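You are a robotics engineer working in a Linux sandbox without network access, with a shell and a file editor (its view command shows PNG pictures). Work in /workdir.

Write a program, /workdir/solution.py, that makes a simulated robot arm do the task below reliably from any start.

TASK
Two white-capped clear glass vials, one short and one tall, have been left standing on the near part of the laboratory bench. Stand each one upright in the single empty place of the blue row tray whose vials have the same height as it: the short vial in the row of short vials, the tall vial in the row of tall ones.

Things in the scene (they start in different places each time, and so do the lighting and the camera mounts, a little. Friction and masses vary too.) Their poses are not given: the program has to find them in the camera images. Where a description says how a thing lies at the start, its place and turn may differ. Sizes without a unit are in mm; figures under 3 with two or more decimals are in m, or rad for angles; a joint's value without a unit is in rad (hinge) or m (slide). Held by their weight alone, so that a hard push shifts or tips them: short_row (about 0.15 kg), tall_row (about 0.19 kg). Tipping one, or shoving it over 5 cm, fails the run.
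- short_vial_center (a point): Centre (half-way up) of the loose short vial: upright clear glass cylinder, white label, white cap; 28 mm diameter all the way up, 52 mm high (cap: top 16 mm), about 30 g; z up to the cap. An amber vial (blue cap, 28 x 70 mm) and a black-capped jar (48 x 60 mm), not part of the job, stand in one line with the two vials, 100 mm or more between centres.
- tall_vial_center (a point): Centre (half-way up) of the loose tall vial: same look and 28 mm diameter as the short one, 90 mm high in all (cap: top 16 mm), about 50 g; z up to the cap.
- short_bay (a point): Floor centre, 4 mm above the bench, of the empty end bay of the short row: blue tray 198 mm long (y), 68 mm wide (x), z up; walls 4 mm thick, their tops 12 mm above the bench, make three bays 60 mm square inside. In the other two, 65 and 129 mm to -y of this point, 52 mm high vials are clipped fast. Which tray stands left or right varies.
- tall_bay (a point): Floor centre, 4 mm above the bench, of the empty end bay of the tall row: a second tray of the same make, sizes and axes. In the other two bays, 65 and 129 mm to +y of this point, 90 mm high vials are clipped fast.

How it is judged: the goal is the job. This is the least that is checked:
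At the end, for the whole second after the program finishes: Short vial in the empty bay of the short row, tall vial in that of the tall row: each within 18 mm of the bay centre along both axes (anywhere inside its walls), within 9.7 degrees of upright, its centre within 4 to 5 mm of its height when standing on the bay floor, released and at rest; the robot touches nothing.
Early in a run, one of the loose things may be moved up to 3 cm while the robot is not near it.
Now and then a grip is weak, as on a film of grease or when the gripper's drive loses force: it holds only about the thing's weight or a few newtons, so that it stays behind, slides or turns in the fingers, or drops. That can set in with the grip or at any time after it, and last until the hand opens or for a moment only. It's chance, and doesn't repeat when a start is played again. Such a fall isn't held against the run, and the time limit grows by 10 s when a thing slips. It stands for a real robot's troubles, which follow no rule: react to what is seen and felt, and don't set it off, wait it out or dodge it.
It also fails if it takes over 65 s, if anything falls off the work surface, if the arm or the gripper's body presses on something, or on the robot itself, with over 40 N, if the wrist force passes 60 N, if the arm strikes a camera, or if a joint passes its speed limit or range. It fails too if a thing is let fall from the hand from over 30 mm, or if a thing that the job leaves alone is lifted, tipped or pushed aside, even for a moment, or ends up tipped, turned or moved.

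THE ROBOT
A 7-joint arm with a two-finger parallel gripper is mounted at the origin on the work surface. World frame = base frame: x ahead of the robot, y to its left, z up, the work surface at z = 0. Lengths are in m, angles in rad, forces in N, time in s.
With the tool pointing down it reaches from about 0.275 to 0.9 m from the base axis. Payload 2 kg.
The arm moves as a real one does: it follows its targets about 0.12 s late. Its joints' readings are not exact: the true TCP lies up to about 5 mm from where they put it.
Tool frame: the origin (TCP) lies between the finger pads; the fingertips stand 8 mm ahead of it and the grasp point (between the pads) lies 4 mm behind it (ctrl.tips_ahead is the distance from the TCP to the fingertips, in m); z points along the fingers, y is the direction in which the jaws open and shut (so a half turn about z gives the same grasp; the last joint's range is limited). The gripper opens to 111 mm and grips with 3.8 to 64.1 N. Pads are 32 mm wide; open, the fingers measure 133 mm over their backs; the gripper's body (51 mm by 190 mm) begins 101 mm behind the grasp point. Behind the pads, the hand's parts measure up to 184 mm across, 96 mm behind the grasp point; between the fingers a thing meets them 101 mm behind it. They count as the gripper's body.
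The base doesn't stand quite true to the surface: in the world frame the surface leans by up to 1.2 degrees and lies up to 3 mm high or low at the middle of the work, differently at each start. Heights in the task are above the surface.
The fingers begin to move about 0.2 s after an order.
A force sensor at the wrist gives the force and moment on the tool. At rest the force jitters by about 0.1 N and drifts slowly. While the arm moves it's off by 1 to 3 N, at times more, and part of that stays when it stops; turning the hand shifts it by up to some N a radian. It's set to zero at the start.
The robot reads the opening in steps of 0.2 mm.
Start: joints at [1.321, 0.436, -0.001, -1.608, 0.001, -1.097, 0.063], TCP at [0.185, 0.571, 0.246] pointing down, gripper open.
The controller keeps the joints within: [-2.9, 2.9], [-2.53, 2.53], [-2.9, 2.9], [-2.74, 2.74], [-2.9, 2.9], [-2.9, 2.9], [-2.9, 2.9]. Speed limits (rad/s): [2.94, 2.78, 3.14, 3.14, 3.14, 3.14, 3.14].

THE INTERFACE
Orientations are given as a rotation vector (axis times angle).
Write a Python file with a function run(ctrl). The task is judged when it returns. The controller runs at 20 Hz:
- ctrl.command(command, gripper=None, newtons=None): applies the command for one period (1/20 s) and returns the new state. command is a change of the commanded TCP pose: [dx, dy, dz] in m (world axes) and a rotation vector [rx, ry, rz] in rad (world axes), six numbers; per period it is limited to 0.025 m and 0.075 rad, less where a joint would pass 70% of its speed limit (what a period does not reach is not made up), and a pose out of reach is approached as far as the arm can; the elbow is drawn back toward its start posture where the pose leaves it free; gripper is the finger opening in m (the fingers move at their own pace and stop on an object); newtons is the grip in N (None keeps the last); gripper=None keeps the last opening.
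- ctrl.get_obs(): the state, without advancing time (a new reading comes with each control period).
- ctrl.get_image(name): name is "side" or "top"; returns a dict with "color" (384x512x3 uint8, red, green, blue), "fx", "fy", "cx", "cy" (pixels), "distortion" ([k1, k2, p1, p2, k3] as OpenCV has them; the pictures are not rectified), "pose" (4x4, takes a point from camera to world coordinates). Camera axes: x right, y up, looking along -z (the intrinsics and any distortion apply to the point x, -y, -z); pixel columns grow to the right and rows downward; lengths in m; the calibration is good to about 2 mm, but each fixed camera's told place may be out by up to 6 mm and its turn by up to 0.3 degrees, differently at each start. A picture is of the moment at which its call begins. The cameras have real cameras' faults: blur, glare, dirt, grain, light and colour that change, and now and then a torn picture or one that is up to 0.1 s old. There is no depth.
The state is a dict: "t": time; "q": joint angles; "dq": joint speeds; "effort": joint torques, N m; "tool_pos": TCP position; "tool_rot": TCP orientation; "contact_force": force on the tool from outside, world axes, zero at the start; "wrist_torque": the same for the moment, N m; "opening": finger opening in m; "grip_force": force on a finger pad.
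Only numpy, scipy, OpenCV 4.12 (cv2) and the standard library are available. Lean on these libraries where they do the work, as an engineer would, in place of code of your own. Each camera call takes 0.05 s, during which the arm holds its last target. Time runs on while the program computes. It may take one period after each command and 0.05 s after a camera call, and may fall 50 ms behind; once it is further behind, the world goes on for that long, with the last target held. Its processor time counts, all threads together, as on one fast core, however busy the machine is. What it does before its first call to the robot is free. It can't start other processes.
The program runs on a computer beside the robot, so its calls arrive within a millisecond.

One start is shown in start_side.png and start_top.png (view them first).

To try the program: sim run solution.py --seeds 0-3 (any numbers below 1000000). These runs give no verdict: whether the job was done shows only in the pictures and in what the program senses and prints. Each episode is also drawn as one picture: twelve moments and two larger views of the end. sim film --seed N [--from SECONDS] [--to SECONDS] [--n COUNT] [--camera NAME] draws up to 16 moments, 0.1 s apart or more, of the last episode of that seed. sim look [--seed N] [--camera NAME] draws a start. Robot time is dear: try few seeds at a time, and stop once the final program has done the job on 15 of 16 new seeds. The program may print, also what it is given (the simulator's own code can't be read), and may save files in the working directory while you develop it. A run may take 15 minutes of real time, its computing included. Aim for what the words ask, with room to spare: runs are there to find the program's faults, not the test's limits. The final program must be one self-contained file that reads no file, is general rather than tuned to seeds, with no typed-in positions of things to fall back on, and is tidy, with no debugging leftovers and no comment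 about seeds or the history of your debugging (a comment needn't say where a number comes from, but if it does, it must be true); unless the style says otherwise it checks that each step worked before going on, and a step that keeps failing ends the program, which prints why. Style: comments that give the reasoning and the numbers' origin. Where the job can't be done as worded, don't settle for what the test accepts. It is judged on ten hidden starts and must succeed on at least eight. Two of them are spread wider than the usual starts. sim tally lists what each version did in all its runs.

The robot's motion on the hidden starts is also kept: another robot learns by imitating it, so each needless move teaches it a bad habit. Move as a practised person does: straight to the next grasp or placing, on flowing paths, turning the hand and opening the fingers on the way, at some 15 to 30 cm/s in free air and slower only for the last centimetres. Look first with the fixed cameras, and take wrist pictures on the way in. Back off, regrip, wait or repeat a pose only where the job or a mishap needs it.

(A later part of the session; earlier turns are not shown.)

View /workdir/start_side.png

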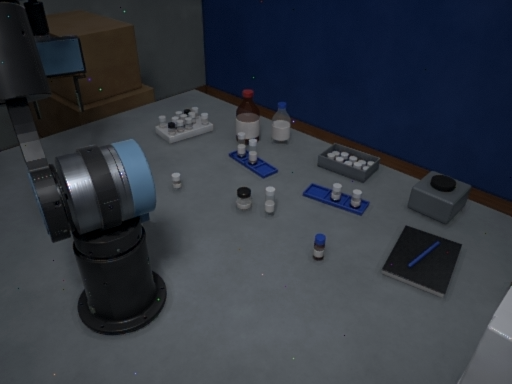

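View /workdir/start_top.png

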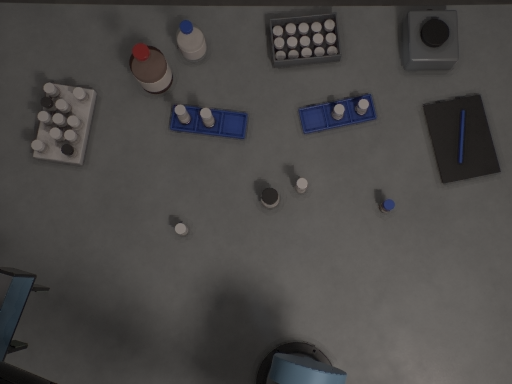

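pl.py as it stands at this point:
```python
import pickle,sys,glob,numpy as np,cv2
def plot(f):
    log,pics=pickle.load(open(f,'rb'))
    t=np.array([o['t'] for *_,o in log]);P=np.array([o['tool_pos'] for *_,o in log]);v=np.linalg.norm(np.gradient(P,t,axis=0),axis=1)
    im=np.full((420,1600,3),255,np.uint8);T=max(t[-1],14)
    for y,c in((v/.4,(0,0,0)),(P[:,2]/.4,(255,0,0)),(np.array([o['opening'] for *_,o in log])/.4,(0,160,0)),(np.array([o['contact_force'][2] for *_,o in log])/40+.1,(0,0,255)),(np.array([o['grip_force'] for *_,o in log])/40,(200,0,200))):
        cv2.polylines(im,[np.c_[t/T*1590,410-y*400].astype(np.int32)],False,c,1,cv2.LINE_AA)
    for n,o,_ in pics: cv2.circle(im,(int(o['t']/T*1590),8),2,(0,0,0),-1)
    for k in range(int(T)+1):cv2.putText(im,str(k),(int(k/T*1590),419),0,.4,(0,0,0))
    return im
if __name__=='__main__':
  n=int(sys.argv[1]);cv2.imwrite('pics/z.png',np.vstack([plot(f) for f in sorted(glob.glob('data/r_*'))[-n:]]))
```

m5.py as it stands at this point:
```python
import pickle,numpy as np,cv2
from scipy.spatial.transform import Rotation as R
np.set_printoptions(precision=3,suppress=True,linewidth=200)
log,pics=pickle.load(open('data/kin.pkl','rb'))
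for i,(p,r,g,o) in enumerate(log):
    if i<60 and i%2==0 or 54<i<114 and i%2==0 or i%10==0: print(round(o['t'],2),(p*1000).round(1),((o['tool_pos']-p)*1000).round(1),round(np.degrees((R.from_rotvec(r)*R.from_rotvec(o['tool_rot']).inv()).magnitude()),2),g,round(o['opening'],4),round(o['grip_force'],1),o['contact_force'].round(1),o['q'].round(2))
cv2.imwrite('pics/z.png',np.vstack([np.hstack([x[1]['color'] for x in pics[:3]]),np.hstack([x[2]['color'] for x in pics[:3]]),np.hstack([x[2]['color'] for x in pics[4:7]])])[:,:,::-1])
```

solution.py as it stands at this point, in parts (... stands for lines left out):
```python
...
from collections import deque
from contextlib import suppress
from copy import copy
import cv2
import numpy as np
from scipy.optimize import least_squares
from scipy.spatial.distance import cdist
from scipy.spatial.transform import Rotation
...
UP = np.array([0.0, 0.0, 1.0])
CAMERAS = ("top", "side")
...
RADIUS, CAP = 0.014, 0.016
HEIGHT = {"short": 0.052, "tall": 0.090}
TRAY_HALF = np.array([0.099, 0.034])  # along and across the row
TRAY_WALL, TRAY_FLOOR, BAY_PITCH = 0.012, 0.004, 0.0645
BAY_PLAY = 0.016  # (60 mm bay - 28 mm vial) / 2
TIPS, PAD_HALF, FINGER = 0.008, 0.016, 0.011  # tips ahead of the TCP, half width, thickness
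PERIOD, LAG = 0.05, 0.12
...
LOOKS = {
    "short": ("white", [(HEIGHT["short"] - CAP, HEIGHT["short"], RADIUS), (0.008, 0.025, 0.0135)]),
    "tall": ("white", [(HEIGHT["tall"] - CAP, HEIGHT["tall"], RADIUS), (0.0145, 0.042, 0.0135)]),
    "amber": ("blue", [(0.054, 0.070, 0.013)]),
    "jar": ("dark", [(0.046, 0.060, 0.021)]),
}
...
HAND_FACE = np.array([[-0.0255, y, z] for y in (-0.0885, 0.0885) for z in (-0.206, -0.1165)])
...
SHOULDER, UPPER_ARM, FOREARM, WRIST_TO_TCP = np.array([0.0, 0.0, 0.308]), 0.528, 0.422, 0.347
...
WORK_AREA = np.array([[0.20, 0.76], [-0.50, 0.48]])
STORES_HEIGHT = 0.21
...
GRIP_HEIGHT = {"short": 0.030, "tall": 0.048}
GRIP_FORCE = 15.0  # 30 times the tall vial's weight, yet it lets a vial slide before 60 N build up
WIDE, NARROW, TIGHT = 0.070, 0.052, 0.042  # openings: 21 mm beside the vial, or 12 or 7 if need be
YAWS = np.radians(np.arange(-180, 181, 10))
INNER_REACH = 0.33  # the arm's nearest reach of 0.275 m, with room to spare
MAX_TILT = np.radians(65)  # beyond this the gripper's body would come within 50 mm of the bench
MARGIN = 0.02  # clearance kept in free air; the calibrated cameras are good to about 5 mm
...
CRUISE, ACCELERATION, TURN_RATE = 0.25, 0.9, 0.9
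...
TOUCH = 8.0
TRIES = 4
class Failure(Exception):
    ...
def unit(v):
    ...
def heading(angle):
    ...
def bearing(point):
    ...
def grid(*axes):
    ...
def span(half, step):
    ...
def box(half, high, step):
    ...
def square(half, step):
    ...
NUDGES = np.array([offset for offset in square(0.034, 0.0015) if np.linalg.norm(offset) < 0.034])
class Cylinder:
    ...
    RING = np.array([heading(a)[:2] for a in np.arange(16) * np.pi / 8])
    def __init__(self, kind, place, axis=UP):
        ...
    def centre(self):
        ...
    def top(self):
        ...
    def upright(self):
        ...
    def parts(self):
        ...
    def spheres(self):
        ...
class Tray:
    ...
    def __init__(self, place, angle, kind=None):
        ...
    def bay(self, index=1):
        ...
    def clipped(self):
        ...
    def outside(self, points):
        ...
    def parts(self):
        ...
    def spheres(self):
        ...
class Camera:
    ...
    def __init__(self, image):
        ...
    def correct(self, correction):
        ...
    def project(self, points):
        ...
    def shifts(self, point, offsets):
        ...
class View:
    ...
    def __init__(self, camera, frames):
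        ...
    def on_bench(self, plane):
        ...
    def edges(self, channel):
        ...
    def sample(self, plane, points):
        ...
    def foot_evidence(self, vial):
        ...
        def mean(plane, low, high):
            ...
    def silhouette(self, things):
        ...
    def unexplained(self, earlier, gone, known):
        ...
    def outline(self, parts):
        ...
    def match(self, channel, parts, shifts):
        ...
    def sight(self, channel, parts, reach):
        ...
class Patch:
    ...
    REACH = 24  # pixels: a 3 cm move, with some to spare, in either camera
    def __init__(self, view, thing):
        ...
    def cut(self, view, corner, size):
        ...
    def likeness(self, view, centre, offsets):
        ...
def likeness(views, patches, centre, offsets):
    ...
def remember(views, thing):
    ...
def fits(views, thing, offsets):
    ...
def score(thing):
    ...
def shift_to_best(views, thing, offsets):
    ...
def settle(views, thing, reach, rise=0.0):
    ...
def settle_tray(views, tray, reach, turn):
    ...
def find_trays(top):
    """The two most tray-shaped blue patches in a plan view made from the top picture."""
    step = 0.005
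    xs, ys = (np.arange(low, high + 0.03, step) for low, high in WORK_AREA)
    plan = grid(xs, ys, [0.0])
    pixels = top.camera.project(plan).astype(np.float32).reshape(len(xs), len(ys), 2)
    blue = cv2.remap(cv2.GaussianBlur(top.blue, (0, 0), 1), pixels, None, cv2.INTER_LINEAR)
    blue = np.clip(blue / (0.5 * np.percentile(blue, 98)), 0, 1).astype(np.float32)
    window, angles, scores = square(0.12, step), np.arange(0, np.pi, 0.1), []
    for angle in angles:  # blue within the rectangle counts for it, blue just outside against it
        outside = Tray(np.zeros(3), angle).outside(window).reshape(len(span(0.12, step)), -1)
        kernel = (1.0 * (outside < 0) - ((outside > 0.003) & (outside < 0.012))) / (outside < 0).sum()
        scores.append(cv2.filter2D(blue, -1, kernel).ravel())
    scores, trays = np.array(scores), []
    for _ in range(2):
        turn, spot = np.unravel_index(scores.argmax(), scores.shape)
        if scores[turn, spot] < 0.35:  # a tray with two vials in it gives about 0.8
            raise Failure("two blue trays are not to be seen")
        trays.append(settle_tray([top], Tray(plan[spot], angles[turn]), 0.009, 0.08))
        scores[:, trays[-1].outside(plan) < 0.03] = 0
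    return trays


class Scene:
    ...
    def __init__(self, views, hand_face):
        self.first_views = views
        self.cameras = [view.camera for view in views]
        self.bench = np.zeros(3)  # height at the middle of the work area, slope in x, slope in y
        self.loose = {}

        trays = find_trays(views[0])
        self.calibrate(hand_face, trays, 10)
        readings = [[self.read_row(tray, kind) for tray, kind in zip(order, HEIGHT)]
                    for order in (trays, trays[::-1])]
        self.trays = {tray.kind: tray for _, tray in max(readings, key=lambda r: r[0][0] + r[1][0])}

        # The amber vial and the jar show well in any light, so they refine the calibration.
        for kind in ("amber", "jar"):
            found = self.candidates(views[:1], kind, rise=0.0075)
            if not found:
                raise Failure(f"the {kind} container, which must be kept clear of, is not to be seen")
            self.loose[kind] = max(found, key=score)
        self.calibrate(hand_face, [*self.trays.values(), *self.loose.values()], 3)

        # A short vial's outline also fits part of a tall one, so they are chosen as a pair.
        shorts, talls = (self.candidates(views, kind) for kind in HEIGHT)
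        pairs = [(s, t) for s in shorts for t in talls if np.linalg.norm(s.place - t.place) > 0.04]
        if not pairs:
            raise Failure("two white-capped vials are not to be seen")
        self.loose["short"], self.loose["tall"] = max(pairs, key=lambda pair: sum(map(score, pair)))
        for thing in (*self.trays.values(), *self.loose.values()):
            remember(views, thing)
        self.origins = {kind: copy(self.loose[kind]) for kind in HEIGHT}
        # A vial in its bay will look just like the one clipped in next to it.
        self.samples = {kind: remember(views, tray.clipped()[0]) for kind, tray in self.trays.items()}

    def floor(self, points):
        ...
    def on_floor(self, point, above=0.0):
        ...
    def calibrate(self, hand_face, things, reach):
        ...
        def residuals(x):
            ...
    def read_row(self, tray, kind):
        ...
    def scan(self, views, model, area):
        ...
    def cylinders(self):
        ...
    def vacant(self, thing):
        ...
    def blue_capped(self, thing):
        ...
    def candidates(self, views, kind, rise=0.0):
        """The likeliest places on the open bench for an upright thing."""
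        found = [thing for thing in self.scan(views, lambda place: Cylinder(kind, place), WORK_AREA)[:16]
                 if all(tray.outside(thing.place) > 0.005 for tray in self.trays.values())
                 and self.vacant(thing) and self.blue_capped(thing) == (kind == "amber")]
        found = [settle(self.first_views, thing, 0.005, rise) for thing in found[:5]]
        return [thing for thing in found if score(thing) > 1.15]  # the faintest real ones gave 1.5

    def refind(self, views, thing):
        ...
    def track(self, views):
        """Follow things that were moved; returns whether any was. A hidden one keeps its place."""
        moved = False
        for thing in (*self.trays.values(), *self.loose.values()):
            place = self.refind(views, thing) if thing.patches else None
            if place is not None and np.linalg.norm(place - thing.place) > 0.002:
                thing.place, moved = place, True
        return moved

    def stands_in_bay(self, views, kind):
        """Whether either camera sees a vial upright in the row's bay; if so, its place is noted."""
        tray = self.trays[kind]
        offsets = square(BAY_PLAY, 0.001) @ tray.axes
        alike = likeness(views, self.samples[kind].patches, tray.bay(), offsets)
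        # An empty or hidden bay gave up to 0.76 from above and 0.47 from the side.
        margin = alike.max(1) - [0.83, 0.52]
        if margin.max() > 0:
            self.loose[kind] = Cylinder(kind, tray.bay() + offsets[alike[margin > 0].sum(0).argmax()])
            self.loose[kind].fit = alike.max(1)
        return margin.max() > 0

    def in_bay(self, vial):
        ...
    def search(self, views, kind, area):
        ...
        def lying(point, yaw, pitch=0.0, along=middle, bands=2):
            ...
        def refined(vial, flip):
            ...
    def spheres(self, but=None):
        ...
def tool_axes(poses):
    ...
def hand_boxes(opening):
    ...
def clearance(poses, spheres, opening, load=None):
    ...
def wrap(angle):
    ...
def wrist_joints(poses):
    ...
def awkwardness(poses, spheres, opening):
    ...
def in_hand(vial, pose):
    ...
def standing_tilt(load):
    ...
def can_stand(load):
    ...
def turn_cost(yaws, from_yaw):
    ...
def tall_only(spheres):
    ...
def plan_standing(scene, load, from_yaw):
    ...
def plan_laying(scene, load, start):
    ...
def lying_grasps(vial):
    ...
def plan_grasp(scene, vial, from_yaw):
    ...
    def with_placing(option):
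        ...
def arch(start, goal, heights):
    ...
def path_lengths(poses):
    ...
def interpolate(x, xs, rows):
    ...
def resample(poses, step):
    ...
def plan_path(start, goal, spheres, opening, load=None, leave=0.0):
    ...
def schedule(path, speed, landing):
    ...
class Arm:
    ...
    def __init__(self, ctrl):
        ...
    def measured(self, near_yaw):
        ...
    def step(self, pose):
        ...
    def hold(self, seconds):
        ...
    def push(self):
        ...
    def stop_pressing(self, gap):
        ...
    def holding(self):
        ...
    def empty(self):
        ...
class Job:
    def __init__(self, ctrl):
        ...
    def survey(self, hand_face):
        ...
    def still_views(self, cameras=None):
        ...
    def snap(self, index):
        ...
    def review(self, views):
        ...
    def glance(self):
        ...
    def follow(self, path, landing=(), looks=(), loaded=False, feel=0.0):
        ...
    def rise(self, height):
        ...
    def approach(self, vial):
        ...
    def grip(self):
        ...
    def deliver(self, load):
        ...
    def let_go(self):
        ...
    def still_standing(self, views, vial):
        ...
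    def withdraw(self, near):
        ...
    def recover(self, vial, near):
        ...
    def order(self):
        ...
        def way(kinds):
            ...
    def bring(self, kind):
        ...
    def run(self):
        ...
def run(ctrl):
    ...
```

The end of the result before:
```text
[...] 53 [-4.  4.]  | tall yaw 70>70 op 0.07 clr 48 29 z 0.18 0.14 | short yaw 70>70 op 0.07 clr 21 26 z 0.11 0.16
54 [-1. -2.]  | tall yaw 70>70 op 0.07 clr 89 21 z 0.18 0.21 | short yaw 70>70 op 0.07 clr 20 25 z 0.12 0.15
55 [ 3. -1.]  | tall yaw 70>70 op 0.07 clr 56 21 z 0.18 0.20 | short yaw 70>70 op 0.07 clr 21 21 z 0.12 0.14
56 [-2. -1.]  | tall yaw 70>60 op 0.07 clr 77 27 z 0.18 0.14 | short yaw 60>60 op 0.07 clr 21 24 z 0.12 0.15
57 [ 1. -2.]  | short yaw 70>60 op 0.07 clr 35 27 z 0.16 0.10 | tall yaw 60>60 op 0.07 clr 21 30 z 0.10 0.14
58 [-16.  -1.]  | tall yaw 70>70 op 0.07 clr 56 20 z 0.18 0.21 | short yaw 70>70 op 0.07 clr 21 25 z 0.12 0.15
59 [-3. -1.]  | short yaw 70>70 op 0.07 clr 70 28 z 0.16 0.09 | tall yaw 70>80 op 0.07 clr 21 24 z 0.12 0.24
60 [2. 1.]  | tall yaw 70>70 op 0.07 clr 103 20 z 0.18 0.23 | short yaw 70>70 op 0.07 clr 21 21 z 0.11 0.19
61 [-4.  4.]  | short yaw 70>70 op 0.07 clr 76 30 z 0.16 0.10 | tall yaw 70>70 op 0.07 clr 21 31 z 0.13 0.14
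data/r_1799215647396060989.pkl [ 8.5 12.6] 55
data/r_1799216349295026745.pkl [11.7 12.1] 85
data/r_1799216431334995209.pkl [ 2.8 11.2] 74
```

```bash
cd /workdir; python3 - <<'E'
import pl,cv2,numpy as np,glob
cv2.imwrite('pics/z.png',np.vstack([pl.plot(f) for f in ['data/r_1799216431334995209.pkl','data/r_1799216349295026745.pkl']]))
E
sed -n 1,395p solution.py
```

View /workdir/pics/z.png

```bash
cd /workdir; sed -n '/^def arch/,$p' solution.py; awk 'length>120' solution.py
```

```text
"""Stand the loose short and tall vials in the empty bays of their row trays.

1. Survey: outlines of known size are matched in both fixed cameras, and the cameras are
   calibrated on the hand.
2. Each vial is fetched along rounded arches. Pictures taken on the way catch what was moved.
3. It is set down by touch and then looked for in its bay. A vial that slipped away is searched
   for and fetched again; a lying one is taken with a leaning hand that then swings it upright.

Units are m, rad, s and N. A hand pose is (x, y, z, yaw, tilt): yaw is the heading of the tool's
x axis, and tilt turns the fingers from straight down toward that heading.
"""
from collections import deque
from contextlib import suppress
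from copy import copy

import cv2
import numpy as np
from scipy.optimize import least_squares
from scipy.spatial.distance import cdist
from scipy.spatial.transform import Rotation

cv2.setNumThreads(1)  # processor time counts over all threads, so more would gain nothing

UP = np.array([0.0, 0.0, 1.0])
CAMERAS = ("top", "side")

# Sizes from the task description.
RADIUS, CAP = 0.014, 0.016
HEIGHT = {"short": 0.052, "tall": 0.090}
TRAY_HALF = np.array([0.099, 0.034])  # along and across the row
TRAY_WALL, TRAY_FLOOR, BAY_PITCH = 0.012, 0.004, 0.0645
BAY_PLAY = 0.016  # (60 mm bay - 28 mm vial) / 2
TIPS, PAD_HALF, FINGER = 0.008, 0.016, 0.011  # tips ahead of the TCP, half width, thickness
PERIOD, LAG = 0.05, 0.12

# What shows of each thing: its colour channel and its opaque bands (cap, label) as (bottom, top,
# radius). Full heights and the white caps are from the task; the rest was read off pictures.
LOOKS = {
    "short": ("white", [(HEIGHT["short"] - CAP, HEIGHT["short"], RADIUS), (0.008, 0.025, 0.0135)]),
    "tall": ("white", [(HEIGHT["tall"] - CAP, HEIGHT["tall"], RADIUS), (0.0145, 0.042, 0.0135)]),
    "amber": ("blue", [(0.054, 0.070, 0.013)]),
    "jar": ("dark", [(0.046, 0.060, 0.021)]),
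}
# The blue face of the gripper's body in the tool frame, measured in a close side picture.
HAND_FACE = np.array([[-0.0255, y, z] for y in (-0.0885, 0.0885) for z in (-0.206, -0.1165)])
# Arm dimensions, fitted to logged joint angles and tool poses.
SHOULDER, UPPER_ARM, FOREARM, WRIST_TO_TCP = np.array([0.0, 0.0, 0.308]), 0.528, 0.422, 0.347

# The free part of the bench (x range, y range). Behind it and to its left stand stores, of which
# the tallest, a bottle, measured 0.2 m in the pictures.
WORK_AREA = np.array([[0.20, 0.76], [-0.50, 0.48]])
STORES_HEIGHT = 0.21

# Height of the TCP above the vial's bottom. The fingertips stay 14 mm or more above the tray's
# walls, and the pads cover the upper half of the vial, so it hangs stably and can slide far.
GRIP_HEIGHT = {"short": 0.030, "tall": 0.048}
GRIP_FORCE = 15.0  # 30 times the tall vial's weight, yet it lets a vial slide before 60 N build up
WIDE, NARROW, TIGHT = 0.070, 0.052, 0.042  # openings: 21 mm beside the vial, or 12 or 7 if need be
YAWS = np.radians(np.arange(-180, 181, 10))
INNER_REACH = 0.33  # the arm's nearest reach of 0.275 m, with room to spare
MAX_TILT = np.radians(65)  # beyond this the gripper's body would come within 50 mm of the bench
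MARGIN = 0.02  # clearance kept in free air; the calibrated cameras are good to about 5 mm
# At this cruising speed a picture's pause can be made up within the controller's 25 mm step.
CRUISE, ACCELERATION, TURN_RATE = 0.25, 0.9, 0.9
# The rise of wrist force that counts as contact. A false one would drop a held vial, so it lies
# well above the sensor's 3 N error in motion; real set-downs measured 15 to 35 N.
TOUCH = 8.0
TRIES = 4


class Failure(Exception):
    """A step cannot be done; the message says why."""


def unit(v):
    return v / np.linalg.norm(v)


def heading(angle):
    return np.array([np.cos(angle), np.sin(angle), 0.0])


def bearing(point):
    return np.arctan2(point[..., 1], point[..., 0])


def grid(*axes):
    """All combinations of the given coordinates, one per row."""
    return np.stack(np.meshgrid(*axes, indexing="ij"), -1).reshape(-1, len(axes))


def span(half, step):
    n = round(half / step)
    return np.arange(-n, n + 1) * step


def box(half, high, step):
    """Offsets that fill a box: `half` to each side and `high` up and down."""
    return grid(span(half, step), span(half, step), span(high, step))


def square(half, step):
    return box(half, 0.0, step)


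# Where a thing may have been moved to: 3 cm, and a little for the error of measurement.
NUDGES = np.array([offset for offset in square(0.034, 0.0015) if np.linalg.norm(offset) < 0.034])


# ---------------------------------------------------------------------------------- things

class Cylinder:
    """A vial or the jar: `place` is the centre of its bottom and `axis` points to its cap."""
    RING = np.array([heading(a)[:2] for a in np.arange(16) * np.pi / 8])

    def __init__(self, kind, place, axis=UP):
        self.kind, self.place, self.axis = kind, np.array(place, float), axis
        self.channel, self.bands = LOOKS[kind]
        self.height = self.bands[0][1]
        self.radius = 0.024 if kind == "jar" else RADIUS
        self.fit = np.zeros(len(CAMERAS))
        self.patches = []

    @property
    def centre(self):
        return self.place + self.axis * self.height / 2

    @property
    def top(self):
        return max(self.place[2], self.place[2] + self.axis[2] * self.height) + self.radius * np.hypot(*self.axis[:2])

    @property
    def upright(self):
        return self.axis[2] > 0.99

    def parts(self):
        """The corners of each opaque band."""
        side = unit(np.cross(self.axis, [1.0, 0, 0] if self.axis[2] > 0.9 else UP))
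        ring = self.RING @ [side, np.cross(self.axis, side)]
        return [np.vstack([self.place + self.axis * z + ring * r for z in (low, high)])
                for low, high, r in self.bands]

    def spheres(self):
        """Rows of (x, y, z, radius) that stand for the thing in clearance checks."""
        along = np.linspace(0.008, self.height - 0.008, 5)
        return np.c_[self.place + np.outer(along, self.axis), np.full(5, self.radius)]


class Tray:
    """A row tray: `place` is the centre of its underside and `angle` heads to the empty bay."""
    channel = "blue"

    def __init__(self, place, angle, kind=None):
        self.kind, self.place, self.angle = kind, np.array(place, float), angle
        self.axes = np.array([heading(angle), heading(angle + np.pi / 2), UP])
        self.fit = np.zeros(len(CAMERAS))
        self.patches = []

    def bay(self, index=1):
        """Floor centre of the empty bay (1), the middle one (0) or the far one (-1)."""
        return self.place + self.axes[0] * BAY_PITCH * index + UP * TRAY_FLOOR

    def clipped(self):
        return [Cylinder(self.kind, self.bay(index)) for index in (0, -1)]

    def outside(self, points):
        """How far points lie outside the tray's footprint (negative within it)."""
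        return (np.abs((points - self.place) @ self.axes[:2].T) - TRAY_HALF).max(-1)

    def parts(self):
        return [self.place + grid(*np.outer(TRAY_HALF, [-1, 1]), [0, TRAY_WALL]) @ self.axes]

    def spheres(self):
        (length, width), r = TRAY_HALF - 0.003, TRAY_WALL / 2
        walls = np.vstack([grid(np.linspace(-length, length, 13), [-width, width], [r]),
                           grid(np.linspace(-length, length, 4), [-width / 2, 0, width / 2], [r])])
        return np.vstack([np.c_[self.place + walls @ self.axes, np.full(len(walls), r)],
                          *(vial.spheres() for vial in self.clipped())])


# ---------------------------------------------------------------------------------- seeing

class Camera:
    """A fixed camera: its told calibration plus a correction (shift, turn) found here."""

    def __init__(self, image):
        self.matrix = np.array([[image["fx"], 0, image["cx"]], [0, image["fy"], image["cy"]], [0, 0, 1]])
        self.distortion = np.array(image["distortion"], float)
        self.told = np.array(image["pose"])
        self.correct(np.zeros(6))

    def correct(self, correction):
        self.place = self.told[:3, 3] + correction[:3]
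        self.axes = cv2.Rodrigues(correction[3:])[0] @ self.told[:3, :3] * [1, -1, -1]

    def project(self, points):
        local = (np.reshape(points, (-1, 3)) - self.place) @ self.axes
        return cv2.projectPoints(local, np.zeros(3), np.zeros(3), self.matrix, self.distortion)[0][:, 0]

    def shifts(self, point, offsets):
        """The picture shifts that small world offsets at `point` cause."""
        pixels = self.project(point + np.vstack([np.zeros(3), 0.01 * np.eye(3)]))
        return (offsets @ (pixels[1:] - pixels[0]) / 0.01).astype(np.float32)


class View:
    """A picture as contrast-normalised edges. Exposure runs from near black to burnt out, so
    things are recognised by their outlines, never by a brightness."""

    def __init__(self, camera, frames):
        self.camera = camera
        frames = [frame.astype(np.float32) for frame in frames]
        picture = frames[0]
        if len(frames) == 3:  # the median of three drops a torn frame and thins the grain
            a, b, c = (frame * float(picture.mean() / frame.mean()) for frame in frames)
            picture = np.maximum(np.minimum(a, b), np.minimum(np.maximum(a, b), c))
        # The bench is grey and fills most of the work area, so it gives the white balance.
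        probes = grid(np.linspace(*WORK_AREA[0], 15), np.linspace(*WORK_AREA[1], 25), [0.0])
        self.probes = camera.project(probes).astype(np.float32)[None]
        picture = picture + 4  # keeps the logarithm of black pixels tame
        level = np.median(self.on_bench(picture), axis=0)
        red, green, blue = (plane / float(k) for plane, k in zip(cv2.split(picture), level))
        grey = (red + green + blue) / 3
        self.white, self.blue, self.green = cv2.log(grey), blue - red, green / grey
        self.fields = {}

    def on_bench(self, plane):
        return cv2.remap(plane, self.probes, None, cv2.INTER_NEAREST, borderMode=cv2.BORDER_REPLICATE)[0]

    def edges(self, channel):
        """The channel's gradient over its local strength, with a floor above the bench's grain.
        For the hand "local" is wide, so that the arm's faint edges next to it count for little."""
        if channel not in self.fields:
            plane = {"white": self.white, "dark": -self.white, "blue": self.blue,
                     "hand": np.maximum(self.blue, 0)}[channel]
            plane = cv2.GaussianBlur(plane, (0, 0), 0.7)
            gx, gy = (cv2.Sobel(plane, cv2.CV_32F, *order, scale=0.125) for order in ((1, 0), (0, 1)))
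            power = gx * gx + gy * gy
            floor = 6 * float(np.median(self.on_bench(power))) + 0.003 ** 2
            local = 4 * cv2.blur(power, (41, 41)) if channel == "hand" else cv2.GaussianBlur(power, (0, 0), 1.5)
            strength = cv2.sqrt(local + floor)
            self.fields[channel] = cv2.merge([gx / strength, gy / strength])
        return self.fields[channel]

    def sample(self, plane, points):
        """The mean of a channel over the pixels that show some world points."""
        return cv2.remap(plane, self.camera.project(points)[None].astype(np.float32), None, cv2.INTER_LINEAR).mean()

    def foot_evidence(self, vial):
        """How much a lying vial looks the way round that it is said to, seen from above.

        The short vial's cap and label are of one size, so its outline can't tell. But bare glass
        sticks out 8 mm beyond the label; it is 2 to 5 % greener than the bench and, unless the
        picture is burnt out, lighter. The cap is also at least as green as the label."""
        def mean(plane, low, high):
            strip = grid(np.linspace(low, high, 4), span(0.008, 0.004)) @ [vial.axis, np.cross(vial.axis, UP)]
            return self.sample(plane, vial.place + UP * RADIUS / 2 + strip)

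        foot, beyond, cap = (0.002, 0.005), (-0.006, -0.003), (vial.height - CAP + 0.003, vial.height - 0.003)
        contrast = np.clip((mean(self.white, *cap) - mean(self.white, *beyond)) / 0.2, 0, 1)
        step = mean(self.white, *foot) - mean(self.white, *beyond)
        return mean(self.green, *foot) + mean(self.green, *cap) + 0.1 * contrast * step

    def silhouette(self, things):
        """Mask of the pixels that show the cylinders, their edges included."""
        mask = np.zeros(self.white.shape, np.uint8)
        for thing in things:
            corners = self.camera.project(np.vstack(thing.parts() + [thing.place]))
            cv2.fillConvexPoly(mask, cv2.convexHull(corners.round().astype(np.int32)), 1)
        return cv2.dilate(mask, np.ones((3, 3), np.uint8)) > 0

    def unexplained(self, earlier, gone, known):
        """This view with only the white edges that belong neither to the `known` cylinders nor to
        the background, as an earlier view shows it outside the `gone` ones."""
        now, then = self.edges("white"), earlier.edges("white")
        old = np.clip((now * then).sum(2) / ((now * now).sum(2) + 1e-3), 0, 1)
        old[self.silhouette(gone)] = 0
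        old[self.silhouette(known)] = 1
        view = copy(self)
        view.fields = {"white": now * (1 - old)[..., None]}
        return view

    def outline(self, parts):
        """Points and inward normals on the silhouettes of convex parts, the cap first."""
        hulls = [cv2.convexHull(self.camera.project(part).astype(np.float32))[:, 0] for part in parts]
        points, normals = [], []
        for hull in hulls:
            sides = np.diff(hull, axis=0, append=hull[:1])
            lengths = np.hypot(*sides.T)
            ends = np.cumsum(lengths)
            count = int(min(max(ends[-1] / 2, 16), 70))
            along = (np.arange(count) + 0.5) / count * ends[-1]
            k = np.searchsorted(ends, along)
            tangent = sides[k] / lengths[k, None]
            on = hull[k + 1 - len(hull)] - tangent * (ends[k] - along)[:, None]
            if points:  # the label shows no edge under the cap or within a pixel of it
                shown = [cv2.pointPolygonTest(hulls[0], point, True) < -1 for point in on.tolist()]
                on, tangent = on[shown], tangent[shown]
            points.append(on)
            normals.append(tangent[:, ::-1] * [-1, 1])
        return np.vstack(points).astype(np.float32), np.vstack(normals).astype(np.float32)

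    def match(self, channel, parts, shifts):
        """The outline's fit at each picture shift: above 1 when crisp, under 0.5 by chance."""
        points, normals = self.outline(parts)
        u, v = (np.add.outer(shifts[:, k], points[:, k]) for k in (0, 1))
        edges = cv2.remap(self.edges(channel), u, v, cv2.INTER_LINEAR)
        inward = edges[..., 0] * normals[:, 0] + edges[..., 1] * normals[:, 1]
        if channel == "white":  # against the light, a white side is darker than the bench
            inward = np.maximum(inward, -0.5 * inward)
        return inward.mean(1)

    def sight(self, channel, parts, reach):
        """Pixel of the parts' centre, searched `reach` pixels around the expected one, and the fit."""
        best = np.zeros(2)
        for half, step in ((reach, 0.75), (0.75, 0.15)):
            shifts = (best + square(half, step)[:, :2]).astype(np.float32)
            fit = self.match(channel, parts, shifts)
            best = shifts[fit.argmax()]
        return self.camera.project(np.vstack(parts).mean(0))[0] + best, fit.max()


class Patch:
    """How a thing looked in one view. Even where its outline is faint, this finds it again."""
    REACH = 24  # pixels: a 3 cm move, with some to spare, in either camera

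    def __init__(self, view, thing):
        corners = view.camera.project(np.vstack(thing.parts() + [thing.place])).round().astype(np.int32)
        self.corner, self.place = corners.min(0) - 2, thing.place.copy()
        self.size = corners.max(0) + 3 - self.corner
        mask = np.zeros(self.size[::-1], np.float32)
        cv2.fillConvexPoly(mask, cv2.convexHull(corners - self.corner), 1)
        self.mask = cv2.dilate(mask, np.ones((3, 3), np.uint8))
        self.channels = ("white", "blue") if thing.channel == "blue" else ("white",)
        self.template = self.cut(view, self.corner, self.size) * self.mask[..., None]

    def cut(self, view, corner, size):
        move = np.c_[np.eye(2), -corner]
        return np.dstack([cv2.warpAffine(view.edges(channel), move, size.tolist(), flags=cv2.INTER_NEAREST)
                          for channel in self.channels])

    def likeness(self, view, centre, offsets):
        """Normalised correlation with the thing standing at each offset from `centre`."""
        jump = np.diff(view.camera.project([self.place, centre]), axis=0)[0]
        window = self.cut(view, self.corner + jump.round() - self.REACH, self.size + 2 * self.REACH)
        own = (self.template ** 2).sum() + 1e-6
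        # A nearly blank spot is not scaled up to a match.
        energy = np.maximum(cv2.matchTemplate((window ** 2).sum(2), self.mask, cv2.TM_CCORR), 0.7 * own)
        table = cv2.matchTemplate(window, self.template, cv2.TM_CCORR) / np.sqrt(own * energy)
        where = view.camera.shifts(centre, offsets) + jump - jump.round() + self.REACH
        return cv2.remap(table, where[None].astype(np.float32), None, cv2.INTER_CUBIC)[0]


def likeness(views, patches, centre, offsets):
    return np.array([patch.likeness(view, centre, offsets) for patch, view in zip(patches, views)])


def remember(views, thing):
    """Note how the thing looks, and how much its surroundings already resemble it."""
    thing.patches = [Patch(view, thing) for view in views]
    thing.lookalikes = likeness(views, thing.patches, thing.place, NUDGES)
    return thing


def fits(views, thing, offsets):
    """The thing's fit in each view (rows) when shifted by each world offset (columns)."""
    parts = thing.parts()
    centre = np.vstack(parts).mean(0)
    return np.array([view.match(thing.channel, parts, view.camera.shifts(centre, offsets)) for view in views])


def score(thing):
    return thing.fit.sum()


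def shift_to_best(views, thing, offsets):
    fit = fits(views, thing, offsets)
    best = fit.sum(0).argmax()
    thing.place, thing.fit = thing.place + offsets[best], fit[:, best]
    return thing


def settle(views, thing, reach, rise=0.0):
    """Shift the thing to its best fit within `reach` sideways and `rise` up or down."""
    for half, high, step in ((reach, rise, 0.0025), (0.0021, min(rise, 0.0014), 0.0007)):
        shift_to_best(views, thing, box(half, high, step))
    return thing


def settle_tray(views, tray, reach, turn):
    """As `settle`, also turning the tray by up to `turn`."""
    for offsets, angles in ((square(reach, 0.003), span(turn, 0.04)), (square(0.002, 0.0007), span(0.02, 0.01))):
        tray = max((shift_to_best(views, Tray(tray.place, tray.angle + a, tray.kind), offsets) for a in angles),
                   key=score)
    return tray
```

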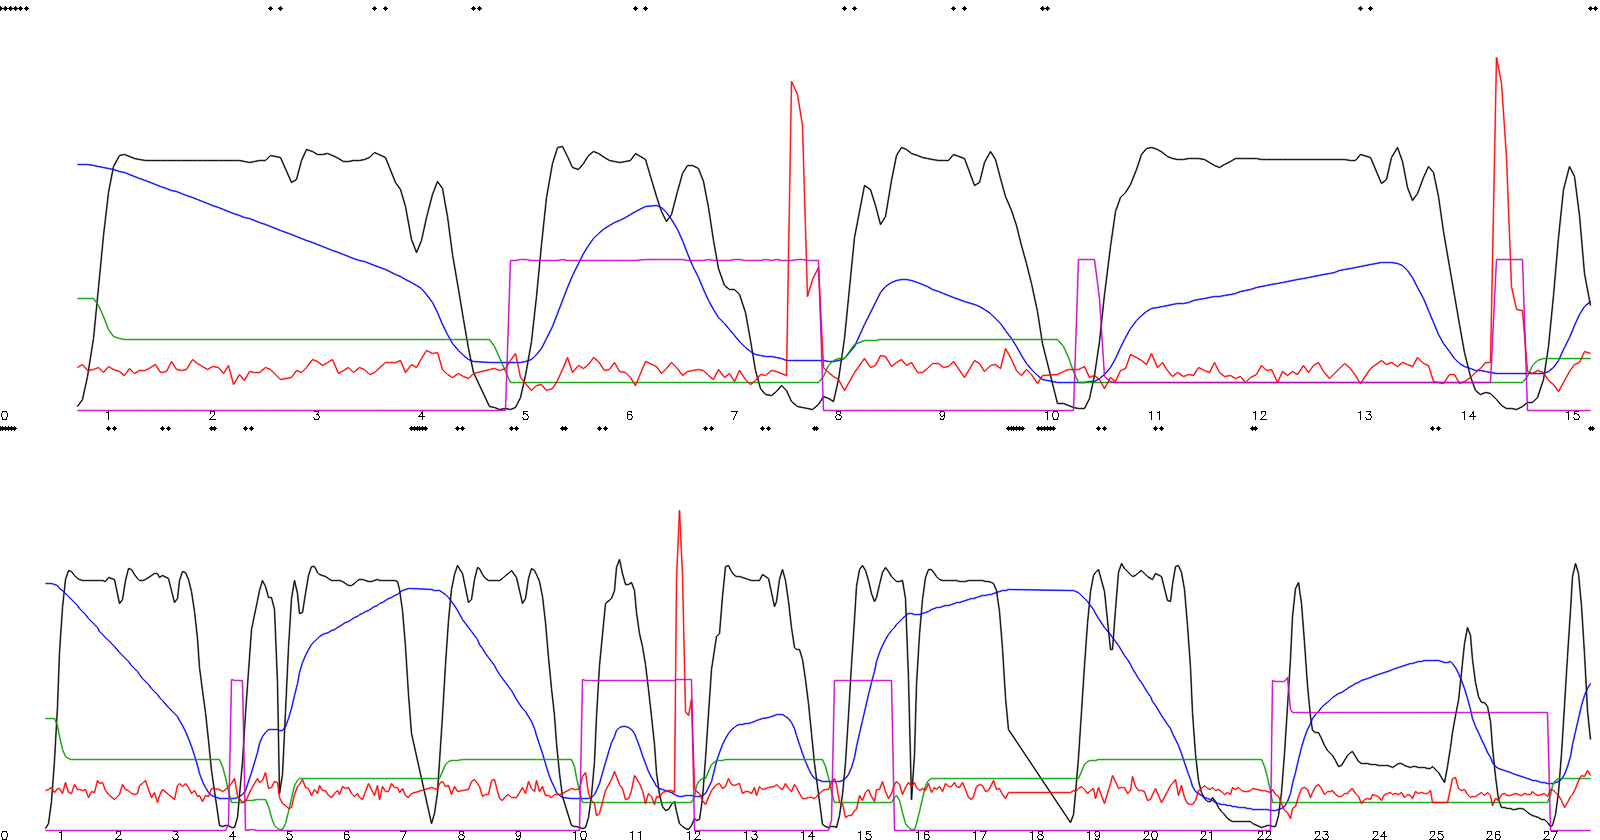

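```text
def arch(start, goal, heights):
    """Poses on a path up to heights[0], across to heights[1] and down, with rounded corners.
    The hand turns while it goes across."""
    corners = [start, np.r_[start[:2], heights[0], start[3:]], np.r_[goal[:2], heights[1], goal[3:]], goal]
    poses, s = [start[None]], np.linspace(0, 1, 16)[:, None]
    for k in (1, 2):
        before, corner, after = corners[k - 1:k + 2]
        ends = []
        for other, upright in ((before, k == 1), (after, k == 2)):
            length = np.linalg.norm((other - corner)[:3]) + 1e-9
            ends.append(corner + (other - corner) * (min(0.04 / length, 1.0) if upright else min(0.08 / length, 0.5)))
        poses.append((1 - s) ** 2 * ends[0] + 2 * s * (1 - s) * corner + s ** 2 * ends[1])
    path = resample(np.vstack(poses + [goal[None]]), 0.004)
    radius = np.hypot(*path[:, :2].T)  # a chord that passes too near the base is bowed outward
    path[:, :2] *= np.maximum(min(INNER_REACH, radius[0], radius[-1]) / radius, 1)[:, None]
    return path


def path_lengths(poses):
    """Distance along a path, turning included so that it keeps to TURN_RATE at cruising speed."""
    steps = np.diff(poses, axis=0)
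    # Tilting swings the whole forearm and several joints at once, so it counts half as much again.
    turning = np.linalg.norm(steps[:, 3:] * [1, 1.5], axis=1) * CRUISE / TURN_RATE
    return np.r_[0, np.cumsum(np.maximum(np.linalg.norm(steps[:, :3], axis=1), turning))]


def interpolate(x, xs, rows):
    return np.stack([np.interp(x, xs, column) for column in rows.T], -1)


def resample(poses, step):
    lengths = path_lengths(poses)
    return interpolate(np.linspace(0, lengths[-1], int(lengths[-1] / step) + 3), lengths, poses)


def plan_path(start, goal, spheres, opening, load=None, leave=0.0):
    """The lowest arch that keeps MARGIN from everything, rising straight up to `leave` first."""
    heights = np.array([max(start[2], leave + 0.03), goal[2] + 0.055])
    for _ in range(25):
        path = arch(start, goal, heights)
        probes = path[::3]
        from_ends = np.array([np.linalg.norm((probes - end)[:, [0, 1, 3, 4]], axis=1) for end in (start, goal)])
        # Straight above either end the gap is what it is; 4 mm aside the margin starts to apply.
        wanted = np.minimum(MARGIN, 3 * (from_ends.min(0) - 0.004))
        lack = np.where(wanted > 0, wanted - clearance(probes, spheres, opening, load), 0)
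        if lack.max() <= 0:
            break
        share = from_ends[::-1, lack.argmax()]  # the nearer end is raised more
        heights += max(lack.max(), 0.008) * share / share.max()
    return path


def schedule(path, speed, landing):
    """The time of each pose of a path that starts at `speed` and ends at rest. `landing` lists
    (distance from the end, speed limit)."""
    lengths = path_lengths(path)
    steps = np.maximum(np.diff(lengths), 1e-6)
    direction = np.diff(path[:, :3], axis=0) / steps[:, None]
    bend = np.linalg.norm(np.diff(direction, axis=0), axis=1) / steps[1:]
    limit = np.r_[speed, np.minimum(CRUISE, np.sqrt(1.5 * ACCELERATION / (bend + 1e-6))), 0.0]
    for distance, slow in landing:
        limit = np.where(lengths[-1] - lengths <= distance, np.minimum(limit, slow), limit)
    # No point may be faster than the acceleration allows, seen from any other point.
    speeds = np.sqrt((limit ** 2 + 2 * ACCELERATION * np.abs(lengths[:, None] - lengths)).min(1))
    return np.r_[0, np.cumsum(2 * steps / (speeds[1:] + speeds[:-1] + 1e-6))]


# ---------------------------------------------------------------------------------- moving

class Arm:
    """Turns poses into the controller's steps and keeps the commanded pose."""

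    def __init__(self, ctrl):
        self.ctrl = ctrl
        self.state = ctrl.get_obs()
        self.opening = self.state["opening"]
        self.pose = self.measured(0.0)
        self.speed = 0.0
        self.history = deque([(self.state["t"], self.pose)], maxlen=8)
        self.forces = deque([self.state["contact_force"]], maxlen=8)

    def measured(self, near_yaw):
        x_axis, y_axis, z_axis = Rotation.from_rotvec(self.state["tool_rot"]).as_matrix().T
        yaw = near_yaw + wrap(bearing(y_axis) + np.pi / 2 - near_yaw)
        return np.r_[self.state["tool_pos"], yaw, np.arctan2(x_axis[2], -z_axis[2])]

    def step(self, pose):
        """One period toward `pose`, within the controller's 25 mm and 0.075 rad."""
        change = pose - self.pose
        change /= max(1, np.linalg.norm(change[:3]) / 0.0249, np.linalg.norm(change[3:]) / 0.074)
        before, after = tool_axes(np.array([self.pose, self.pose + change]))
        turn = Rotation.from_matrix(after @ before.T).as_rotvec()
        self.state = self.ctrl.command(np.r_[change[:3], turn], gripper=self.opening, newtons=GRIP_FORCE)
        self.pose = self.pose + change
        self.history.append((self.state["t"], self.pose))
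        self.forces.append(self.state["contact_force"])
        # The controller drops what a joint's speed does not allow. If the arm is further from its
        # delayed target than ordinary tracking explains, the kept pose is corrected by the excess.
        times, poses = map(np.array, zip(*self.history))
        error = self.measured(self.pose[3]) - interpolate(self.state["t"] - LAG, times, poses)
        allowed = np.array([0.003] * 3 + [0.02] * 2) + 2 * np.abs(poses[-3:] - self.pose).max(0)
        excess = error - np.clip(error, -allowed, allowed)
        self.pose = self.pose + excess
        self.history = deque(zip(times, poses + excess), maxlen=8)

    def hold(self, seconds):
        for _ in range(round(seconds / PERIOD)):
            self.step(self.pose)

    def push(self):
        """The upward force that came on within the last 0.2 s or so; older error cancels."""
        return self.forces[-1][2] - np.median([force[2] for force in self.forces][:4])

    def stop_pressing(self, gap):
        """Take the target back to `gap` above the arm. After a fast contact the arm runs on while
        the vial slides in the fingers; going back more than 4 mm would lift it off again."""
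        self.speed = 0.0
        self.step(self.pose + np.r_[UP * (min(self.state["tool_pos"][2] - self.pose[2], 0.004) + gap), 0, 0])

    @property
    def holding(self):
        return abs(self.state["opening"] - 2 * RADIUS) < 0.005

    @property
    def empty(self):
        """Whether the fingers have closed past a vial's width."""
        return self.state["opening"] <= 2 * RADIUS - 0.005


class Job:
    def __init__(self, ctrl):
        self.ctrl, self.arm = ctrl, Arm(ctrl)
        state = self.arm.state
        hand_face = state["tool_pos"] + Rotation.from_rotvec(state["tool_rot"]).apply(HAND_FACE)
        self.scene = self.survey(hand_face)
        self.released, self.done = set(), set()  # set down; and also seen to stand in the bay
        self.leave = 0.0  # height up to which the hand must next go straight up

    def survey(self, hand_face):
        """A flash of glare or a thing in motion can spoil one set of pictures, but not all."""
        for _ in range(TRIES - 1):
            with suppress(Failure):
                return Scene(self.still_views(), hand_face)
        return Scene(self.still_views(), hand_face)

    def still_views(self, cameras=None):
        shots = [[self.ctrl.get_image(name) for name in CAMERAS] for _ in range(3)]
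        cameras = cameras or [Camera(image) for image in shots[0]]
        return [View(camera, [shot[k]["color"] for shot in shots]) for k, camera in enumerate(cameras)]

    def snap(self, index):
        """One picture, with its edges worked out at once while the camera call's time is free."""
        view = View(self.scene.cameras[index], [self.ctrl.get_image(CAMERAS[index])["color"]])
        for channel in ("white", "blue"):
            view.edges(channel)
        return view

    def review(self, views):
        """Tick off vials seen in their bays; returns whether something was moved."""
        moved = self.scene.track(views)
        self.done |= {kind for kind in self.released - self.done if self.scene.stands_in_bay(views, kind)}
        return moved

    def glance(self):
        return self.review([self.snap(index) for index in range(len(CAMERAS))])

    def follow(self, path, landing=(), looks=(), loaded=False, feel=0.0):
        """Run along a path, taking pictures when the distances in `looks` remain, and stopping on
        contact within the last `feel`. Returns "arrived", "moved", "touched" or "lost"."""
        arm = self.arm
        times, lengths = schedule(path, arm.speed, landing), path_lengths(path)
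        looks, views = list(looks), []
        clock, left, last = 0.0, lengths[-1], self.ctrl.get_obs()["t"] - PERIOD
        while clock < times[-1]:
            now = self.ctrl.get_obs()["t"]
            elapsed = min(now - last, 2 * PERIOD)
            clock, last = clock + elapsed, now
            before, left = left, lengths[-1] - np.interp(clock, times, lengths)
            arm.speed = (before - left) / elapsed
            # A target is held through the picture after it, so that one is set a little ahead.
            snapping = bool(looks) and left < looks[0] and len(views) < len(CAMERAS)
            arm.step(interpolate(clock + snapping * PERIOD / 2, times, path))
            if loaded and arm.empty:
                return "lost"
            if left < feel and arm.push() > TOUCH:
                arm.stop_pressing(0.0 if loaded else 0.002)
                return "touched"
            if snapping:
                views.append(self.snap(len(views)))
            elif views:
                if self.review(views):
                    return "moved"
                looks, views = [distance for distance in looks[1:] if distance < left], []
        arm.speed = 0.0
        return "arrived"

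    def rise(self, height):
        if height > self.arm.pose[2]:
            self.follow(resample(np.array([self.arm.pose, np.r_[self.arm.pose[:2], height, self.arm.pose[3:]]]), 0.004))

    def approach(self, vial):
        """Bring the open fingers around the vial, planning anew whenever something has moved."""
        arm, scene = self.arm, self.scene
        looks = (0.40, 0.16)  # the top camera still sees the vial at the first; the last is late
        # For a lying vial the pads come within 3 mm of the bench, and the arm is stiff: creep.
        landing = [(0.02, 0.12)] if vial.upright else [(0.02, 0.06), (0.010, 0.015)]
        for _ in range(2 * TRIES):
            pose, arm.opening = plan_grasp(scene, vial, arm.pose[3])
            path = plan_path(arm.pose, pose, scene.spheres(), arm.opening, leave=self.leave)
            length = path_lengths(path)[-1]
            outcome = self.follow(path, landing, [d for d in looks if d < length], feel=landing[-1][0])
            self.leave = 0.0
            if outcome != "moved":
                return
        raise Failure("things keep moving on the bench")

    def grip(self):
        """Close the fingers; returns whether they hold a vial firmly. A limp grip is made anew."""
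        arm = self.arm
        for _ in range(TRIES):
            arm.opening = 0.0
            arm.step(arm.pose)
            self.glance()  # costs nothing: the fingers take 0.2 s to start
            on_vial = 0
            for _ in range(20):
                arm.step(arm.pose)
                on_vial += arm.holding
                if arm.holding and arm.state["grip_force"] > GRIP_FORCE / 3:
                    return True
                if on_vial > 3 or arm.empty:
                    break
            if not arm.holding:
                return False
            self.let_go()
        return False

    def deliver(self, load):
        """Carry the vial to its bay, or to open bench if the hand can't right it, and set it down
        by touch; returns whether it got there."""
        arm, scene = self.arm, self.scene
        slide = load.height - GRIP_HEIGHT[load.kind] + TIPS  # how much lower a slipping vial can hang
        beyond = 0.009 if can_stand(load) else 0.004  # a bay's floor was within 5 mm of the expected
        landing = [(beyond + slide, 0.13), (beyond + 0.007, 0.025)]
        for _ in range(2 * TRIES):
            pose = plan_standing(scene, load, arm.pose[3])[0] if can_stand(load) else plan_laying(scene, load, arm.pose)
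            path = plan_path(arm.pose, pose - np.r_[UP * beyond, 0, 0], scene.spheres(), 2 * RADIUS, load, self.leave)
            looks = [0.2] if path_lengths(path)[-1] > 0.2 else []
            outcome = self.follow(path, landing, looks, loaded=True, feel=beyond + slide + 0.01)
            if outcome != "moved":
                break
            self.leave = 0.0
        else:
            raise Failure("things keep moving on the bench")
        if outcome == "lost":
            return False
        self.let_go()
        axes = tool_axes(pose)[0]
        vial = scene.loose[load.kind] = Cylinder(load.kind, pose[:3] + axes @ load.place, axes @ load.axis)
        self.leave = vial.top + TIPS
        if vial.upright:
            self.released.add(load.kind)
        return True

    def let_go(self):
        """Open, and return once the fingers are off the vial."""
        arm = self.arm
        arm.opening = NARROW
        for _ in range(20):
            arm.step(arm.pose)
            if arm.state["opening"] > 2 * RADIUS + 0.004:
                return
        raise Failure("the fingers do not open")

    def still_standing(self, views, vial):
        """Whether the vial stands about where it was gripped; if so, it is back in the scene."""
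        place = self.scene.refind(views, vial) if vial.patches else None
        if place is not None:
            vial.place, self.scene.loose[vial.kind] = place, vial
        return place is not None

    def withdraw(self, near):
        """Swing the arm to the left of a point: behind it for the side camera, beside it for the top."""
        pose = self.arm.pose
        turn = min(bearing(near) + 0.8, 1.2)
        park = np.r_[heading(turn) * 0.45 + UP * 0.24, np.clip(pose[3], turn - 1.5, turn + 1.5), 0.0]
        self.follow(arch(pose, park, [max(pose[2], 0.18), park[2]]))
        self.leave = 0.0

    def recover(self, vial, near):
        """Find a vial that went astray near a point."""
        arm, scene, kind = self.arm, self.scene, vial.kind
        self.released.discard(kind)
        scene.loose.pop(kind, None)
        arm.opening, arm.speed = NARROW, 0.0
        # If it merely stayed behind, the side camera sees it under the raised fingers.
        if vial.patches and np.linalg.norm((near - vial.place)[:2]) < 0.08:
            arm.hold(0.2)
            self.rise(self.leave + 0.035)
            if self.still_standing(self.still_views(scene.cameras), vial):
                return
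        self.withdraw(near)
        area, last = np.c_[near[:2] - 0.2, near[:2] + 0.2], None
        for _ in range(TRIES + 1):
            views = self.still_views(scene.cameras)
            self.review(views)
            if self.still_standing(views, vial):
                return
            found = scene.search(views, kind, area)
            if found is None or score(found) < 1.35:  # vials gave 1.45 or more, clutter up to 1.3
                if scene.stands_in_bay(views, kind):
                    self.done.add(kind)
                    return
                area, last = WORK_AREA + [-0.06, 0.06], None
            elif found.upright:
                scene.loose[kind] = remember(views, found)
                if scene.in_bay(found):
                    self.done.add(kind)
                return
            elif last is not None and np.linalg.norm(found.centre - last.centre) < 0.01:
                scene.loose[kind] = found
                return
            else:  # a lying vial may still roll: it must be seen twice in one place
                area, last = np.c_[found.centre[:2] - 0.08, found.centre[:2] + 0.08], found
        raise Failure(f"the {kind} vial got away and is not to be seen at rest")

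    def order(self):
        """The two vials in the order that makes the shorter way."""
        def way(kinds):
            stops = [self.arm.pose[:3]]
            for kind in kinds:
                stops += [self.scene.loose[kind].place, self.scene.trays[kind].bay()]
            return np.linalg.norm(np.diff(stops, axis=0), axis=1).sum()
        return min(("short", "tall"), ("tall", "short"), key=way)

    def bring(self, kind):
        """Grasp and carry the vial until it has been set down in its bay."""
        for _ in range(TRIES):
            vial = self.scene.loose[kind]
            self.approach(vial)
            del self.scene.loose[kind]
            self.leave = vial.top + TIPS
            if not (self.grip() and self.deliver(in_hand(vial, self.arm.pose))):
                print(f"The {kind} vial is not in the hand; looking for it.")
                self.recover(vial, self.arm.pose[:3])
            if kind in self.released | self.done:
                return
        raise Failure(f"the {kind} vial is not in its bay after {TRIES} grasps")

    def run(self):
        todo = self.order()
        for _ in range(TRIES):
            for kind in todo:
                self.bring(kind)
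            self.rise(self.leave + 0.045)
            self.glance()
            for kind in sorted(set(HEIGHT) - self.done):
                print(f"The {kind} vial does not show in its bay; looking for it.")
                self.recover(self.scene.loose[kind], self.scene.trays[kind].bay())
            todo = sorted(set(HEIGHT) - self.done)
            if not todo:
                return
        raise Failure("a vial does not stay upright in its bay")


def run(ctrl):
    try:
        Job(ctrl).run()
        print("Both vials are seen standing in their bays.")
    except Failure as reason:
        print(f"Stopped: {reason}.")
        tiles = grid(*(np.linspace(low + 0.04, high - 0.04, int((high - low) / 0.08 + 0.9)) for low, high in area), [0.0])
    gaps = [np.linalg.norm(np.maximum(np.abs(local - centre) - half, 0), axis=2) for centre, half in hand_boxes(opening)]
```

```bash
cd /workdir; python3 - <<'E'
s=open('solution.py').read()
def rep(a,b,n=1):
    global s
    assert s.count(a)==n,a
    s=s.replace(a,b)
def cut(a,b,new):
    global s
    i=s.index(a);j=s.index(b,i);s=s[:i]+new+s[j:]
rep("        self.patches = []\n","        self.patches, self.lookalikes = [], None\n",2)
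rep("# beyond this the gripper's body would come within 50 mm of the bench","# at this tilt the gripper's body is still about 60 mm above the bench")
rep("# a bay's floor was within 5 mm of the expected","# bay floors were met within about 6 mm of plan")
rep("come within 3 mm of the bench","come within 4 mm of the bench")
rep("  # a tray with two vials in it gives about 0.8","  # 1 would be a rectangle that is blue all over")
rep("above 1 when crisp, under 0.5 by chance","above 1 when crisp, about 0.5 by chance")
rep("# the faintest real ones gave 1.5","# the faintest real ones gave about 1.5")
rep('''it is 2 to 5 % greener than the bench and, unless the
        picture is burnt out, lighter. The cap is also at least as green as the label."""''','''it is slightly greener than the bench and, unless the
        picture is burnt out, lighter. In shade the cap is also greener than the label."""''')
rep("            self.loose[kind].fit = alike.max(1)\n","")
rep("self.samples = {kind: remember(views, tray.clipped()[0]) for","self.samples = {kind: [Patch(view, tray.clipped()[0]) for view in views] for")
rep("self.samples[kind].patches","self.samples[kind]")
rep('''        tiles = grid(*(np.linspace(low + 0.04, high - 0.04, int((high - low) / 0.08 + 0.9)) for low, high in area), [0.0])
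''','''        rows = [np.linspace(low + 0.04, high - 0.04, int((high - low) / 0.08 + 0.9)) for low, high in area]
        tiles = grid(*rows, [0.0])
''')
rep("axis=2) for centre, half in hand_boxes(opening)]","axis=2)\n            for centre, half in hand_boxes(opening)]")
rep('''returns whether any was. A hidden one keeps its place."""
        moved = False''','''returns those. A hidden one keeps its place."""
        moved = []''')
rep("                thing.place, moved = place, True\n","                thing.place = place\n                moved.append(thing)\n")
rep("returns whether something was moved.","returns the things that were moved.")
cut("    def follow(","        arm = self.arm\n        times",'''    def follow(self, path, landing=(), looks=(), feel=0.0, target=None, load=None):
        """Run along a path, taking pictures when the distances in `looks` remain. Returns
        "touched" on contact within the last `feel`, "lost" if the `load` has left the fingers,
        "moved" if the `target` or a thing by the path was moved, and otherwise "arrived"."""
''')
rep("if loaded and arm.empty","if load and arm.empty")
rep("0.0 if loaded else 0.002","0.0 if load else 0.002")
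rep('''                if self.review(views):
                    return "moved"
''','''                for thing in self.review(views):
                    gap = clearance(path[::3], thing.spheres(), arm.state["opening"], load).min()
                    if thing is target or gap < MARGIN:
                        return "moved"
''')
rep("if d < length], feel=landing[-1][0])","if d < length], landing[-1][0], vial)")
rep("looks, loaded=True, feel=beyond + slide + 0.01)","looks, beyond + slide + 0.01, scene.trays[load.kind], load)")
rep('''        self.cameras = [view.camera''','''        self.cameras = [view.camera''')
open('solution.py','w').write(s)
E
awk 'length>120' solution.py; python3 -m pyflakes solution.py 2>&1 | head; python3 tm.py | grep -c -v FAIL; sim run solution.py --seeds 300-307 | grep -v printed
```

```text
62
seed 300: ran (14.74 s, 0.39 s of it while the program computed)
  peaks (forces smoothed over 0.04 s; joint_speed as a share of its limit): {'wrist_N': 32.0, 'joint_speed': 0.22}
    Both vials are seen standing in their bays.
seed 301: ran (14.52 s, 0.42 s of it while the program computed)
  peaks (forces smoothed over 0.04 s; joint_speed as a share of its limit): {'wrist_N': 27.89, 'joint_speed': 0.33}
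    Both vials are seen standing in their bays.
seed 302: ran (12.85 s, 0.35 s of it while the program computed)
  peaks (forces smoothed over 0.04 s; joint_speed as a share of its limit): {'wrist_N': 28.57, 'joint_speed': 0.19}
    Both vials are seen standing in their bays.
seed 303: ran (13.55 s, 0.35 s of it while the program computed)
  peaks (forces smoothed over 0.04 s; joint_speed as a share of its limit): {'wrist_N': 25.28, 'joint_speed': 0.22}
    Both vials are seen standing in their bays.
seed 304: ran (13.92 s, 0.42 s of it while the program computed)
  peaks (forces smoothed over 0.04 s; joint_speed as a share of its limit): {'wrist_N': 26.11, 'joint_speed': 0.22}
    Both vials are seen standing in their bays.
seed 305: ran (13.8 s, 0.4 s of it while the program computed)
  peaks (forces smoothed over 0.04 s; joint_speed as a share of its limit): {'wrist_N': 27.26, 'joint_speed': 0.17}
    Both vials are seen standing in their bays.
seed 306: ran (13.73 s, 0.33 s of it while the program computed)
  peaks (forces smoothed over 0.04 s; joint_speed as a share of its limit): {'wrist_N': 27.26, 'joint_speed': 0.22}
    Both vials are seen standing in their bays.
seed 307: ran (14.86 s, 0.31 s of it while the program computed)
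  peaks (forces smoothed over 0.04 s; joint_speed as a share of its limit): {'wrist_N': 26.65, 'joint_speed': 0.28}
    Both vials are seen standing in their bays.
seed 300 drawn, picture: /workdir/pics/film_91_300.png
seed 301 drawn, picture: /workdir/pics/film_91_301.png
seed 302 drawn, picture: /workdir/pics/film_91_302.png
seed 303 drawn, picture: /workdir/pics/film_91_303.png
seed 304 drawn, picture: /workdir/pics/film_91_304.png
seed 305 drawn, picture: /workdir/pics/film_91_305.png
seed 306 drawn, picture: /workdir/pics/film_91_306.png
seed 307 drawn, picture: /workdir/pics/film_91_307.png
8 run
```

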